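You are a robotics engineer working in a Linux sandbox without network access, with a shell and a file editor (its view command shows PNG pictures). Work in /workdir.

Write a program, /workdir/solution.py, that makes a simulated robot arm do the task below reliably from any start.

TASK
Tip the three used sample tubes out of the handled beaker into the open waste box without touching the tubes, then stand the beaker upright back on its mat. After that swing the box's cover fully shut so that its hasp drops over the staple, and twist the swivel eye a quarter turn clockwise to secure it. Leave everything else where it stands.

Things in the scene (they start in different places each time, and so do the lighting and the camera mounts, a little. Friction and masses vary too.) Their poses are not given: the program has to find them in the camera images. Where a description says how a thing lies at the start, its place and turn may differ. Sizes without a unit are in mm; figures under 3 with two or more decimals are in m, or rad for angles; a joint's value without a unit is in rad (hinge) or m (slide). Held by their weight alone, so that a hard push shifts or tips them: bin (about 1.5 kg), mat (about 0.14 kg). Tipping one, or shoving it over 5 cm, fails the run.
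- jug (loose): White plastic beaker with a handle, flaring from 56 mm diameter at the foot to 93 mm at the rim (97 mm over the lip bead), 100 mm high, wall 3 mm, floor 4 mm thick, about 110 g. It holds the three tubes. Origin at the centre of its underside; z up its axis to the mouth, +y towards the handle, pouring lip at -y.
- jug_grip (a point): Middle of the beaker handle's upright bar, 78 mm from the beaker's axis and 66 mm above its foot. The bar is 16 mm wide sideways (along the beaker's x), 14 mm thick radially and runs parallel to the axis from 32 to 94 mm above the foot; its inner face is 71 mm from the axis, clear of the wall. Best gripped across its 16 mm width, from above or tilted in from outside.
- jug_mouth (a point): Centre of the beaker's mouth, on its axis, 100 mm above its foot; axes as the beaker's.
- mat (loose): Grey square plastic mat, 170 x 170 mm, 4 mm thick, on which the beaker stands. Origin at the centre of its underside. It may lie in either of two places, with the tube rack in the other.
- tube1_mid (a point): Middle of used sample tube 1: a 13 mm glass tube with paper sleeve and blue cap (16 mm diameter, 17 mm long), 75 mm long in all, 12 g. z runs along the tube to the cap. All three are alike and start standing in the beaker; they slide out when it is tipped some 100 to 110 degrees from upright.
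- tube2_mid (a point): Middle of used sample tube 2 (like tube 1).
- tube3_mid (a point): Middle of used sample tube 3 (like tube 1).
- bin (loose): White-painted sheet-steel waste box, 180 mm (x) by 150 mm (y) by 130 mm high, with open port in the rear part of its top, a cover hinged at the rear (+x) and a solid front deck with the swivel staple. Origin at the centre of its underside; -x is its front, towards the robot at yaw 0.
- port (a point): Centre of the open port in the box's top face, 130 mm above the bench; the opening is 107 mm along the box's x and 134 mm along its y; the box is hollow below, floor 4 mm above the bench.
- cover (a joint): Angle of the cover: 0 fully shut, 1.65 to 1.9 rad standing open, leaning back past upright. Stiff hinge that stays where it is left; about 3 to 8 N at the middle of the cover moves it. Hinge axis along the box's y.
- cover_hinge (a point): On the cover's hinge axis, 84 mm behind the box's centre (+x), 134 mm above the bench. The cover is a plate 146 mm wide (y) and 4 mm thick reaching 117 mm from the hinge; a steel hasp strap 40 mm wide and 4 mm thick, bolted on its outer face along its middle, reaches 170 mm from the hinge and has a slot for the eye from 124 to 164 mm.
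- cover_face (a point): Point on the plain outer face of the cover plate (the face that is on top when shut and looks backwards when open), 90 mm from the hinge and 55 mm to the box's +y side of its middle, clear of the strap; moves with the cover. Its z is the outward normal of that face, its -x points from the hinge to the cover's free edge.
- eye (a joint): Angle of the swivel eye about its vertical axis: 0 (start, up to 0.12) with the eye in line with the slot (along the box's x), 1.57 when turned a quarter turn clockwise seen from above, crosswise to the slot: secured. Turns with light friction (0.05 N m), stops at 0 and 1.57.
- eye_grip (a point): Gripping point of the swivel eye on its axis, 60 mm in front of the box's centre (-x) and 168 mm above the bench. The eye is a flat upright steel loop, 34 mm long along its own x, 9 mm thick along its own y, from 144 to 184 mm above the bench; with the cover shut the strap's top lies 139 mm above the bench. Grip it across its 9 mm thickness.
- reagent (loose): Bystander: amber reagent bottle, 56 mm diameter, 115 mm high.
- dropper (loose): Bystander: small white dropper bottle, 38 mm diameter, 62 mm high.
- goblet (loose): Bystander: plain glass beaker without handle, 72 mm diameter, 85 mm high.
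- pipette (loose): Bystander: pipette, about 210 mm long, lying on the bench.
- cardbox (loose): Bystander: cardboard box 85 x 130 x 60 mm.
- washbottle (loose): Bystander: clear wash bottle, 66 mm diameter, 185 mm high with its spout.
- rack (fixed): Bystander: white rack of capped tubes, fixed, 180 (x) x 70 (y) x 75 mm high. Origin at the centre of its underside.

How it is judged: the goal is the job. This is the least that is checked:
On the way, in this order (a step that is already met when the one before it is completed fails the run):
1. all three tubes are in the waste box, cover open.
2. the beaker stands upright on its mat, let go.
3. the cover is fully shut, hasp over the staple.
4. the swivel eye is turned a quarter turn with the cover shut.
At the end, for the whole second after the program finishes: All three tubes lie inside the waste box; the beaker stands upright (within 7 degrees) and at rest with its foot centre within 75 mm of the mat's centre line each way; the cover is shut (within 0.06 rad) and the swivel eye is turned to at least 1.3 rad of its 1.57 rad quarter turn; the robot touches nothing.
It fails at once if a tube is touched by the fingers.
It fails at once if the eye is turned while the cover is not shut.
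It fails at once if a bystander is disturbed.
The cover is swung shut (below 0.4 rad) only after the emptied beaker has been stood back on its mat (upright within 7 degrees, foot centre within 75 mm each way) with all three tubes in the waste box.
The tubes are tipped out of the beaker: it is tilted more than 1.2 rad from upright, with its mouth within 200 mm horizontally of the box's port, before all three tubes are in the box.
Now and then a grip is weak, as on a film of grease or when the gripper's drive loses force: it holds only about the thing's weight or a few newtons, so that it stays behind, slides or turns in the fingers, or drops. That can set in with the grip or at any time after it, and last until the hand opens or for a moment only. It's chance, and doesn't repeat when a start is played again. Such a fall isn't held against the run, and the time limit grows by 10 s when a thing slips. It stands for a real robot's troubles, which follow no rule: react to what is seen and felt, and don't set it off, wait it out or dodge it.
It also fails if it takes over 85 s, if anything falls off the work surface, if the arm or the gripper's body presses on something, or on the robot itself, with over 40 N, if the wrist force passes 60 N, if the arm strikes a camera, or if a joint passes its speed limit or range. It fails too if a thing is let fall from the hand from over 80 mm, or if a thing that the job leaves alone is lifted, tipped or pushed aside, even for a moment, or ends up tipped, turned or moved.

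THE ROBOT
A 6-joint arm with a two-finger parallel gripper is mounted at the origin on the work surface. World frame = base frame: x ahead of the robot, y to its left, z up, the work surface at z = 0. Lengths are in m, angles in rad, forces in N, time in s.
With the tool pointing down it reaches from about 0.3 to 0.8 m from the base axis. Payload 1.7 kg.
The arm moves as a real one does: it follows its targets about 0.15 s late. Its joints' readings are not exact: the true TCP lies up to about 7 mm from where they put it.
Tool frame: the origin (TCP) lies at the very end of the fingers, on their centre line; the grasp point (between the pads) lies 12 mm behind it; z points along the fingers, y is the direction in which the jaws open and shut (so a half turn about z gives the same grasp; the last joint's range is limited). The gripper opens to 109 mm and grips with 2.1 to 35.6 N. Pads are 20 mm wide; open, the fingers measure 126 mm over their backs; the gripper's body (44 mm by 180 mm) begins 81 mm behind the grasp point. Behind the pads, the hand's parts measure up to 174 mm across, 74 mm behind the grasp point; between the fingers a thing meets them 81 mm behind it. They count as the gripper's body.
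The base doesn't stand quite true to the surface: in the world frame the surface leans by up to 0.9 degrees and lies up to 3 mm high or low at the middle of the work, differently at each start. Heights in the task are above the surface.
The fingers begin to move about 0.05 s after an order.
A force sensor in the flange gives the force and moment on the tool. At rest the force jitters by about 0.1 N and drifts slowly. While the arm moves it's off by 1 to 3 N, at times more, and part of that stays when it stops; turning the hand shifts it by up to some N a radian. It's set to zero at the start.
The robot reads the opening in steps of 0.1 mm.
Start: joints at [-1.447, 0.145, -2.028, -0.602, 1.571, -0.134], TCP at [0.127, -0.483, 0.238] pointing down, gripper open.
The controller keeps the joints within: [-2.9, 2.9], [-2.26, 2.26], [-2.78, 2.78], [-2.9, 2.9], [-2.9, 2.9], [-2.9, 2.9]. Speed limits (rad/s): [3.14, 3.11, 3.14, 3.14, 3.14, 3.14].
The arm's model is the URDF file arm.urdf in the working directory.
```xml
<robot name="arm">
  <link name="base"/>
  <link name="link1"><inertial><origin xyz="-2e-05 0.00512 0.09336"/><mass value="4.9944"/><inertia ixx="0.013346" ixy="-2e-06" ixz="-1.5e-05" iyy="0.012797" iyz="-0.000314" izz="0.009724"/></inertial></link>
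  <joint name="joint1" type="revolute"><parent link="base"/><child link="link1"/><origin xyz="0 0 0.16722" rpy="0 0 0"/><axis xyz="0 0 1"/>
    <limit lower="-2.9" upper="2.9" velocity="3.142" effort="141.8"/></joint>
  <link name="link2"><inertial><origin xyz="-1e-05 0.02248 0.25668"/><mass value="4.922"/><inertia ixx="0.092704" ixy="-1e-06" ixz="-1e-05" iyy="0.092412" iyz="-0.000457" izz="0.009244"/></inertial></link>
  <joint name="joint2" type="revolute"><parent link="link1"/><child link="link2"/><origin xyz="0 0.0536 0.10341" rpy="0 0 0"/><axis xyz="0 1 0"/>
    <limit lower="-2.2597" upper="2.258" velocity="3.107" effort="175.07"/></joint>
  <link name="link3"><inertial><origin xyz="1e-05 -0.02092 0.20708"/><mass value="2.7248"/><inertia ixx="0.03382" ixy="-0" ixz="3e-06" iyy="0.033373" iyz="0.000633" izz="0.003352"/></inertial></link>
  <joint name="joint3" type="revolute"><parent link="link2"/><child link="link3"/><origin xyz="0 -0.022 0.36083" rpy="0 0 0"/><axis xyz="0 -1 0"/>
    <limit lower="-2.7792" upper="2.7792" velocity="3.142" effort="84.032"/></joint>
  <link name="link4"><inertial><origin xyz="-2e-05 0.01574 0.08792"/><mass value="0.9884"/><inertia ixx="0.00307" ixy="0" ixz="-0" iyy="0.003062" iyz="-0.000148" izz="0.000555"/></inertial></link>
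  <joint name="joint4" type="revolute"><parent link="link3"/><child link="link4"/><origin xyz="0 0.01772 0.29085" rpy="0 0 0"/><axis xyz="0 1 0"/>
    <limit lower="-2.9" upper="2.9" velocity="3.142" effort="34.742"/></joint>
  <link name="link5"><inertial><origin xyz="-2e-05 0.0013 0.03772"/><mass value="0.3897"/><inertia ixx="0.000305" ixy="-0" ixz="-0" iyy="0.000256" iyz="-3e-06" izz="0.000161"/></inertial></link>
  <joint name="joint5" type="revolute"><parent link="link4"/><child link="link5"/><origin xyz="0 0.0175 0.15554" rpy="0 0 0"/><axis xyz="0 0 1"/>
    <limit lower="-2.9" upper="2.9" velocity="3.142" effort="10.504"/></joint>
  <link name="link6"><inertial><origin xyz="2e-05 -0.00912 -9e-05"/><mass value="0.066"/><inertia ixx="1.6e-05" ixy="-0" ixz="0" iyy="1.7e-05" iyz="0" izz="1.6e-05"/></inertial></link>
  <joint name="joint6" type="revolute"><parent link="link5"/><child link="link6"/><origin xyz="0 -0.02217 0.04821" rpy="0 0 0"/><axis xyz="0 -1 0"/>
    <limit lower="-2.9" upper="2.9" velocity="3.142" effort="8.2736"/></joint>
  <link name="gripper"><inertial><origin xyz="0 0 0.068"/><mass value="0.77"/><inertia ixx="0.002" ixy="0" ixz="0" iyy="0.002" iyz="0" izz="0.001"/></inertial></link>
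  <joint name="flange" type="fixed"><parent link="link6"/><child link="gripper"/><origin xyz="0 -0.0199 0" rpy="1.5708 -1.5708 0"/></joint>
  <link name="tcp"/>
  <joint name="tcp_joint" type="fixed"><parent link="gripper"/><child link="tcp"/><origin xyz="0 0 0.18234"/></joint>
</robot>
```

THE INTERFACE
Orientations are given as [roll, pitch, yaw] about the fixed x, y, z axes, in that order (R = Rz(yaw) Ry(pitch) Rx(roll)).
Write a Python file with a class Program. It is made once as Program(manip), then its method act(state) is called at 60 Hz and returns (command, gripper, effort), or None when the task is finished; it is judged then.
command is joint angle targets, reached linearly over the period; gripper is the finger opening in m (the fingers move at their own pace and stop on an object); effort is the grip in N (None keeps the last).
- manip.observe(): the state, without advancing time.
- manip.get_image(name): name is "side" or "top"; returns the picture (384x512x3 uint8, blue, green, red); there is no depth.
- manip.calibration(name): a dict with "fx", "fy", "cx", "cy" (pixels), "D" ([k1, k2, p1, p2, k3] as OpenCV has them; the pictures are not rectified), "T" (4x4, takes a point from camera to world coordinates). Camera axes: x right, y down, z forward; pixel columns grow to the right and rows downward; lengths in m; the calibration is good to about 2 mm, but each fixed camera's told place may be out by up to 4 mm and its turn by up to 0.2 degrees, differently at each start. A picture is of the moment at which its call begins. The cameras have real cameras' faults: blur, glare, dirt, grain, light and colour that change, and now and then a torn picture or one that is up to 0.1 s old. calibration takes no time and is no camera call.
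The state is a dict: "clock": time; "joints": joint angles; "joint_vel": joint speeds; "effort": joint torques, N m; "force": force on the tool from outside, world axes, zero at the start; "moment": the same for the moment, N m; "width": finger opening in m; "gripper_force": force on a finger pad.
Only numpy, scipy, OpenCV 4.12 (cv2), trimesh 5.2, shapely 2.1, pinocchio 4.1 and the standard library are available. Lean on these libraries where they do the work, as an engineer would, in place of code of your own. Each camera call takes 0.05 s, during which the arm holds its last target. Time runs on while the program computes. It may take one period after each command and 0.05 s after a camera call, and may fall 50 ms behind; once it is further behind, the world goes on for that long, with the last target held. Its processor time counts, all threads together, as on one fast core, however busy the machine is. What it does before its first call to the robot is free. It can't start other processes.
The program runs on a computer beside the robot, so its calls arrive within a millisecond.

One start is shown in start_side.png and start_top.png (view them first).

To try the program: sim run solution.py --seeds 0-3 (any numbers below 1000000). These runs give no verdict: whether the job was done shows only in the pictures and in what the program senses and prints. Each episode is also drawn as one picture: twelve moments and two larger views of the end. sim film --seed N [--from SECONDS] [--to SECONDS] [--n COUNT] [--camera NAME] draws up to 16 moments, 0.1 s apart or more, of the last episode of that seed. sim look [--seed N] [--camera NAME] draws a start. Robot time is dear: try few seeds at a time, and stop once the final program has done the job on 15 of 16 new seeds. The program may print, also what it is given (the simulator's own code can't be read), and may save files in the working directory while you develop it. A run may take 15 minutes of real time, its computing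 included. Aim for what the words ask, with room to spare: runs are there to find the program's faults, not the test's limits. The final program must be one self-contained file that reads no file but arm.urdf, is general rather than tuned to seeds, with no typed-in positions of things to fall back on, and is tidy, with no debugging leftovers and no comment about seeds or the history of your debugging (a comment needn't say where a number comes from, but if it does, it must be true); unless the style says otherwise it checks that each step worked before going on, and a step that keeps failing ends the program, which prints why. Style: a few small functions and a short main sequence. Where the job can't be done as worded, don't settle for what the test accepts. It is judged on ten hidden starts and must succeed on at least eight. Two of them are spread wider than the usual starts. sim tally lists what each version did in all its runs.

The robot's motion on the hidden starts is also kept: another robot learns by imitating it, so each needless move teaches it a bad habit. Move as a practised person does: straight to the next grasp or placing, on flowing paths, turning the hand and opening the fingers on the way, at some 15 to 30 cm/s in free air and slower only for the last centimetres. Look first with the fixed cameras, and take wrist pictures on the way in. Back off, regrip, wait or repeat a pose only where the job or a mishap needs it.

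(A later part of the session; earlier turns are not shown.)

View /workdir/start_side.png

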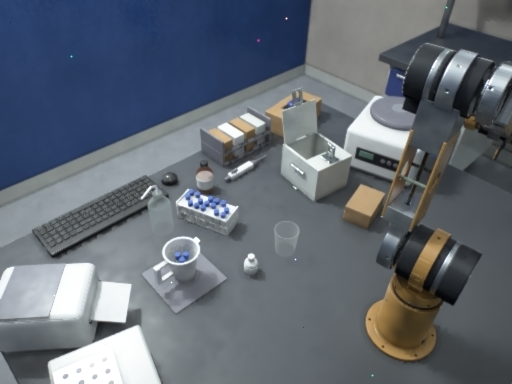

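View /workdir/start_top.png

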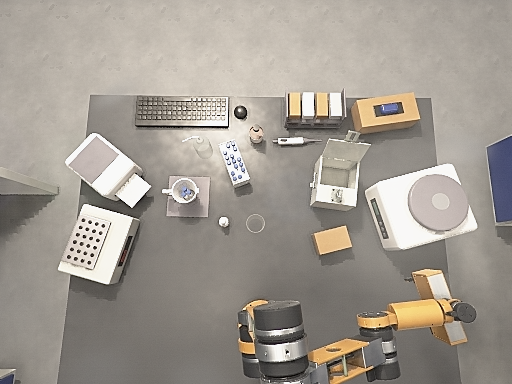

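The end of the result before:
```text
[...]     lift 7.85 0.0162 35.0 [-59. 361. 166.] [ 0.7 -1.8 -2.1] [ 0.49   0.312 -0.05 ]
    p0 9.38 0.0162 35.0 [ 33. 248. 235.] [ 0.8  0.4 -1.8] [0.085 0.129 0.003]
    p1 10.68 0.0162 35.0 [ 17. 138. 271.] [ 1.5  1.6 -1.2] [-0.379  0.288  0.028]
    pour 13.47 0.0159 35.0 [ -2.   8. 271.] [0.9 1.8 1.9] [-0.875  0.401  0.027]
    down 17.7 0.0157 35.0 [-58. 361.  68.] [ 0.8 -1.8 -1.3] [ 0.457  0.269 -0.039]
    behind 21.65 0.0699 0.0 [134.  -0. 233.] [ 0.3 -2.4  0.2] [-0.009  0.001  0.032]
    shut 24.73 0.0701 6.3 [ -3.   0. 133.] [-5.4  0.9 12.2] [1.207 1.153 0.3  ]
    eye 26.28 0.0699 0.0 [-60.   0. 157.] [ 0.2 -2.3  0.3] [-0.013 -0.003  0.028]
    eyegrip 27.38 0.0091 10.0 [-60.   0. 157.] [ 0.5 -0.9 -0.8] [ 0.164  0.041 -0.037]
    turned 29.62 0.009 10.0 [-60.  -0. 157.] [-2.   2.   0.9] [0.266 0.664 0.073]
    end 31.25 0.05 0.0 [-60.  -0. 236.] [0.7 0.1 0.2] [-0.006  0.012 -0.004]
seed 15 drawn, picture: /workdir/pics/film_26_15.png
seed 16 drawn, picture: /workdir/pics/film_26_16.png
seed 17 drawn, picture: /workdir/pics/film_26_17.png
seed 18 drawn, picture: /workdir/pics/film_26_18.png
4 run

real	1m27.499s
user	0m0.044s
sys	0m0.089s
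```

```bash
cd /workdir; sed -i '/^for st,c in log/,$d' dev/sh.py; sed -i "s/('at','lift','pour','behind','shut','eye','turned','end')/('at','lift','p0','p1','pour','eye','eyegrip','end')/" dev/sh.py; python3 dev/sh.py data/run_0.246963.pkl
```

View /workdir/pics/z.png

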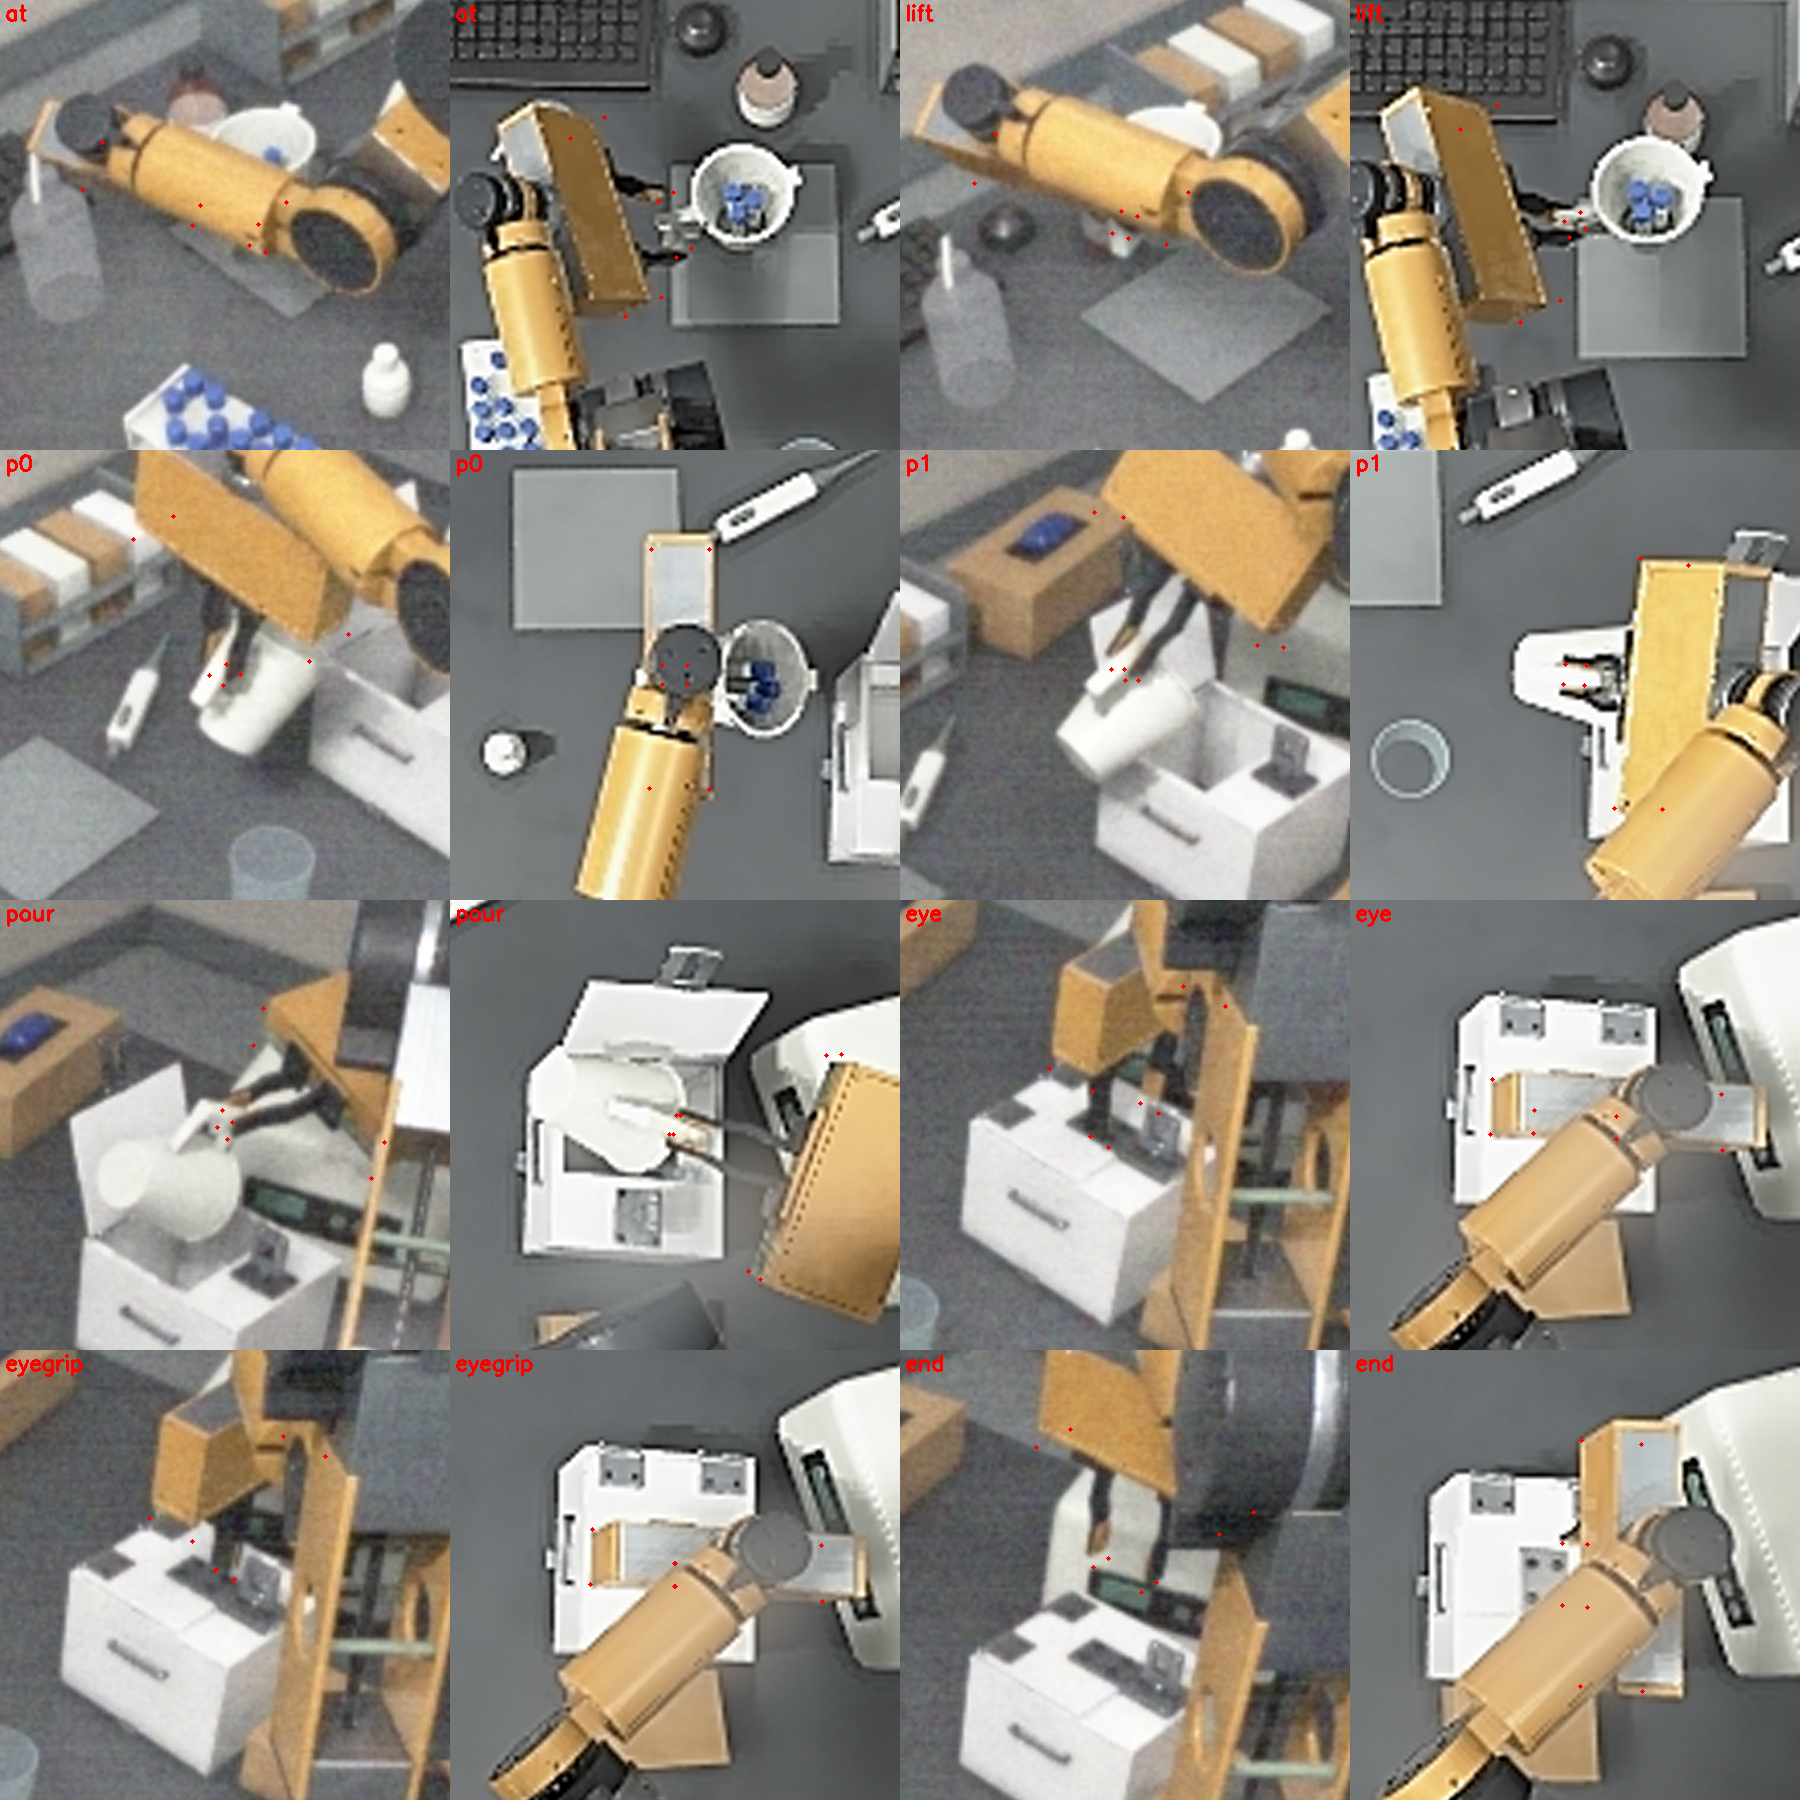

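```bash
cd /workdir; cat > dev/bx.py <<'E'
import sys,pickle,glob; sys.path.insert(0,'dev')
from v1 import *
np.set_printoptions(precision=2,suppress=True,linewidth=220)
class M:
    def __init__(s,I,cal): s.I=I; s.cal=cal
    def calibration(s,n): return s.cal[n]
    def get_image(s,n): return s.I[n]
for f in sorted(glob.glob('data/run_*')):
    log,shots,info,cal=pickle.load(open(f,'rb')); print(f,info['c']); B=info['box']
    for k in ('down','shut','eyegrip','turned'):
        V=[View(M(shots[k][1],cal),n) for n in ('side','top')]
        s,R,P=refine(V,box_edges,B,.024); s,R,P=refine(V,box_edges,pose(fuse(V,P))@R); print(' ',k,s,((P-info['Pb'])[:,:2]*1000).ravel(),pin.log3(R[:3,:3]@B[:3,:3].T)[2].round(3))
    t0,t1=shots['behind'][0]['clock'],shots['shut'][0]['clock']; L=[s for s,c in log if t0<s['clock']<t1]
    F=(np.array([s['force'] for s in L])-shots['behind'][0]['force'])@B[:3,:3]; n=len(F)//8*8
    print(F[:n].reshape(-1,8,3).mean(1).T[[0,2]].round(1)); print(np.array([apply(np.linalg.inv(B),fk(s['joints'])[:3,3]) for s in L[4:n:8]]).T[[0,2]].__mul__(1000).round())
    for k in ('grip','lift','p0','p1','pour','down'):
        V=[View(M(shots[k][1],cal),n) for n in ('side','top')]; H=fk(shots[k][0]['joints'])@np.linalg.inv(info['G'])
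        g=np.array([0,.077,.072]); sh=np.array(list(itertools.product(np.linspace(-.012,.012,7),repeat=2)))
        for v in V:
          out=[]
          for d in np.arange(-.9,1.6,.15):
            T=H@pose(g,d*X)@pose(-g); out.append(v.match(jug_edges(apply(np.linalg.inv(T),v.origin)),pose(sh@v.cal['T'][:3,:2].T)@T).max())
          print('   %5s'%k,(100*np.array(out[:6])).round(),round(100*out[6]),(100*np.array(out[7:])).round())
E
python3 dev/bx.py
```

```text
data/run_0.214909.pkl 1.6400000000000001
  down [0.15 0.53] [ 1.8  -5.54  0.3  -0.54] -0.003
  shut [0.41 0.25] [-8.23 -2.26 -9.73  2.74] -0.0
  eyegrip [0.37 0.33] [-5.32  0.28 -8.32  3.28] -0.037
  turned [0.42 0.36] [ 3.47  1.5  -0.03  4.  ] -0.107
[[ 0.   0.   0.2  0.1  3.   2.7  2.8  2.5  1.4  1.   1.   0.1  0.2  0.  -0.4 -1.4 -0.8 -0.8 -0.7 -1.1 -1.5 -1.2 -1.3]
 [ 0.1  0.2 -0.1 -0.9 -2.5 -1.4  1.9  2.9  2.6  2.9  3.   2.4  3.5  3.1  2.   1.2  1.5  1.4  1.1  1.   0.7  1.   1.2]]
[[122. 122. 120. 113. 102.  89.  77.  65.  52.  41.  30.  21.  14.   8.   3.  -0.  -2.  -2.  -2.  -3.  -3.  -3.  -3.]
 [233. 232. 230. 228. 230. 230. 230. 227. 222. 215. 207. 198. 189. 178. 166. 155. 148. 144. 141. 138. 135. 133. 130.]]
    grip [ 1.  3. 10.  9.  7.  6.] 4 [ 6.  5.  4. 12.  9. 11. 12. 14.  7.  9.]
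    grip [21. 22. 23. 35. 52. 55.] 52 [42. 43. 39. 34. 27. 24. 21. 23. 22. 16.]
    lift [-0. -1.  5.  8.  4.  7.] 7 [ 7.  7.  7. -1.  1.  2. -1.  1.  6.  6.]
    lift [24. 25. 18. 35. 39. 44.] 46 [44. 45. 35. 31. 28. 26. 21. 22. 27. 25.]
      p0 [12.  7.  4.  5.  6. 20.] 25 [19. 12.  9.  8.  4.  2.  6.  5.  6.  3.]
      p0 [20. 23. 23. 21. 18. 18.] 20 [20. 15. 14.  8. 12. 12. 13. 14.  7.  3.]
      p1 [11. 10.  9.  8. 12. 22.] 36 [22. 15. 10.  9.  9. 14. 13.  8.  8.  9.]
      p1 [13.  9. 13. 18. 20. 24.] 24 [21. 20. 24. 17. 10.  9.  8. 10. 11. 12.]
    pour [ 9.  8. 10. 11. 17. 26.] 31 [17.  7.  9. 10. 11.  8. 11. 10. 10.  9.]
    pour [18. 22. 25. 26. 27. 37.] 43 [39. 32. 28. 22. 19. 17. 19. 20. 22. 19.]
    down [1. 4. 9. 9. 7. 6.] 5 [ 5.  4.  4. 12. 10. 12. 14. 15.  8.  9.]
    down [15. 17. 20. 34. 48. 53.] 52 [42. 41. 37. 33. 29. 23. 22. 21. 21. 14.]
data/run_0.215949.pkl 1.7400000000000002
  down [0.13 0.34] [25.03  2.48 -0.47 -0.52] 0.003
  shut [0.39 0.29] [ 4.92 -6.68  1.42 -0.18] -0.003
  eyegrip [0.41 0.32] [ 5.2  -3.29  3.2   2.21] -0.033
  turned [0.4  0.24] [ 9.56 -1.92  6.56  3.58] -0.07
[[ 0.1  0.   0.3  0.8  0.7  3.7  3.9  3.4  2.3  2.2  1.1  0.7 -0.3  0.5  0.2 -0.5  0.1  0.3  0.3  0.3  0.2  0.1]
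 [ 0.   0.1  0.2 -0.8 -0.3  1.3  3.   3.1  3.6  3.6  3.   3.   3.2  2.5  3.1  2.4  0.8  1.4  1.4  1.3  1.4  1.2]]
[[134. 134. 133. 125. 114. 102.  89.  76.  63.  51.  40.  29.  20.  13.   7.   2.  -0.  -2.  -2.  -2.  -3.  -3.]
 [233. 233. 232. 227. 229. 230. 231. 230. 226. 220. 213. 205. 195. 185. 176. 164. 153. 147. 143. 141. 138. 135.]]
    grip [14. 15. 13. 13. 12. 13.] 13 [14.  4.  4.  3.  3.  2. -0. -1.  2.  4.]
    grip [11. 20. 32. 32. 37. 38.] 42 [39. 36. 32. 28. 23. 18. 17. 14. 13. 19.]
    lift [ 2. -4. -2.  1.  2.  9.] 8 [ 5.  9.  7.  8.  9. 10. 10.  7.  5.  6.]
    lift [11. 10. 18. 30. 34. 35.] 36 [36. 37. 32. 30. 26. 23. 23. 18. 18. 19.]
      p0 [14. 12. 10. 13. 13. 13.] 19 [18. 11.  4.  1.  3.  5.  3.  5. -1. -3.]
      p0 [18. 21. 20. 24. 25. 22.] 23 [21. 19. 18. 12. 13. 15. 16. 12. 14. 14.]
      p1 [ 7. 13. 16. 13.  9. 25.] 41 [29. 17. 15.  8. 10. 10. 10.  8.  8.  8.]
      p1 [13. 15. 14. 14. 20. 25.] 24 [24. 24. 34. 27. 21. 14. 12. 11.  9. 10.]
    pour [-1.  2.  2.  8. 16. 23.] 24 [18. 14.  9. 20. 17. 13.  9.  9.  8.  9.]
    pour [16. 15. 17. 16. 21. 27.] 33 [34. 32. 28. 29. 23. 19. 24. 28. 29. 27.]
    down [20. 18. 14. 14. 12. 12.] 14 [14.  0.  2.  6.  4.  2.  2. -1.  1.  2.]
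    down [11. 17. 31. 33. 41. 47.] 46 [39. 36. 28. 22. 16. 15. 16. 13. 12. 16.]
data/run_0.227434.pkl 1.8300000000000003
  down [0.13 0.42] [-8.51 -0.3  -1.01  1.2 ] 0.007
  shut [0.34 0.29] [ 1.73  2.35  0.23 -0.65] -0.0
  eyegrip [0.41 0.31] [-0.3  -1.69  4.7  -4.19] 0.02
  turned [0.4  0.26] [ 2.93 -3.99  6.93 -3.99] 0.01
[[-0.2 -0.1  0.1  0.6  0.   3.4  3.3  3.1  2.7  2.2  1.5  0.8  0.7  0.6 -0.3 -0.7 -0.4 -0.8 -1.  -1.1 -1.2 -0.6 -0.9]
 [ 0.1  0.2  0.1 -0.8 -0.2  2.1  3.1  3.2  4.   3.6  3.6  3.4  3.3  1.9  2.7  2.4  2.3  1.7  1.3  1.4  1.2  1.2  1.3]]
[[144. 144. 143. 136. 124. 112.  99.  86.  73.  60.  48.  37.  27.  18.  11.   6.   1.  -1.  -2.  -2.  -3.  -3.  -3.]
 [233. 232. 230. 228. 230. 232. 233. 232. 230. 226. 220. 213. 204. 196. 186. 174. 162. 152. 147. 143. 140. 137. 134.]]
    grip [ 7.  9. 13. 12. 11. 10.] 10 [ 8.  3.  7.  7.  8. 10.  6.  2.  1.  2.]
    grip [14. 11. 13. 20. 33. 44.] 44 [38. 35. 33. 30. 23. 16. 13. 11. 13. 16.]
    lift [-1.  0.  5.  9.  6.  4.] 5 [ 3.  4.  7.  9. 10.  8.  4.  2. -1. -2.]
    lift [13. 12. 14. 19. 35. 45.] 46 [39. 36. 33. 29. 21. 17. 14. 13. 14. 18.]
      p0 [14. 16. 15. 10. 15. 25.] 23 [25. 15. 13. 11.  8. 11. 12. 10.  8.  9.]
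      p0 [18. 20. 20. 17. 18. 25.] 27 [23. 16. 11.  7. 11. 11. 15. 15.  9.  7.]
      p1 [15. 12.  7. 13. 17. 28.] 33 [28. 18. 16. 14. 13. 11.  9.  5. 11. 11.]
      p1 [16. 17. 20. 22. 20. 25.] 32 [38. 25. 14. 13. 15. 13. 13. 12.  8.  7.]
    pour [ 6. 10. 12. 11. 19. 25.] 23 [12.  8. 11. 11.  8.  8. 10. 10. 15. 15.]
    pour [16. 25. 29. 29. 33. 41.] 40 [35. 30. 27. 22. 18. 22. 24. 22. 24. 22.]
    down [ 6. 11. 12. 11. 10.  9.] 9 [ 7.  2.  7.  6.  8. 10.  5.  2.  1.  1.]
    down [17. 16. 15. 23. 34. 43.] 43 [38. 36. 32. 27. 22. 15. 13.  9. 14. 14.]
data/run_0.228476.pkl 1.74
  down [0.36 0.62] [ 1.49 -3.48  0.49  1.52] 0.01
  shut [0.43 0.33] [ 2.39 -2.67  2.39  3.33] 0.003
  eyegrip [0.4  0.33] [ 1.2 -1.9  5.2 -0.9] -0.01
  turned [0.42 0.25] [ 5.03 -0.34 10.53 13.66] -0.023
[[-0.2 -0.2 -0.4  0.1  1.1  3.3  2.9  2.8  2.5  0.9  0.8  0.1  0.2 -0.8 -0.3 -1.1 -1.6 -1.4 -1.4 -1.  -1.2 -0.8 -1.1]
 [-0.1  0.1 -0.3 -0.9 -1.1  0.3  2.5  2.7  2.7  3.5  3.1  3.3  2.6  1.6  2.1  1.8  1.3  0.7  0.9  0.8  0.8  0.4  1. ]]
[[134. 134. 132. 125. 114. 101.  89.  76.  63.  51.  39.  29.  20.  12.   6.   2.  -1.  -2.  -2.  -2.  -3.  -3.  -3.]
 [233. 232. 229. 226. 228. 229. 230. 229. 225. 220. 213. 204. 194. 184. 175. 164. 153. 146. 143. 141. 138. 135. 132.]]
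    grip [19. 23. 25. 25. 25. 31.] 31 [28. 22. 17. 14. 14. 14.  7.  8.  9.  7.]
    grip [15. 15. 20. 32. 42. 47.] 55 [51. 49. 52. 47. 44. 44. 35. 27. 22. 26.]
    lift [ 6. 10. 14. 14. 13. 16.] 19 [20. 16. 14. 13. 15.  8.  8.  6.  2.  3.]
    lift [14. 12. 16. 25. 35. 41.] 48 [45. 44. 43. 39. 40. 36. 26. 22. 24. 27.]
Traceback (most recent call last):
  File "/workdir/dev/bx.py", line 17, in <module>
    V=[View(M(shots[k][1],cal),n) for n in ('side','top')]; H=fk(shots[k][0]['joints'])@np.linalg.inv(info['G'])
              ~~~~~^^^
KeyError: 'p0'
```

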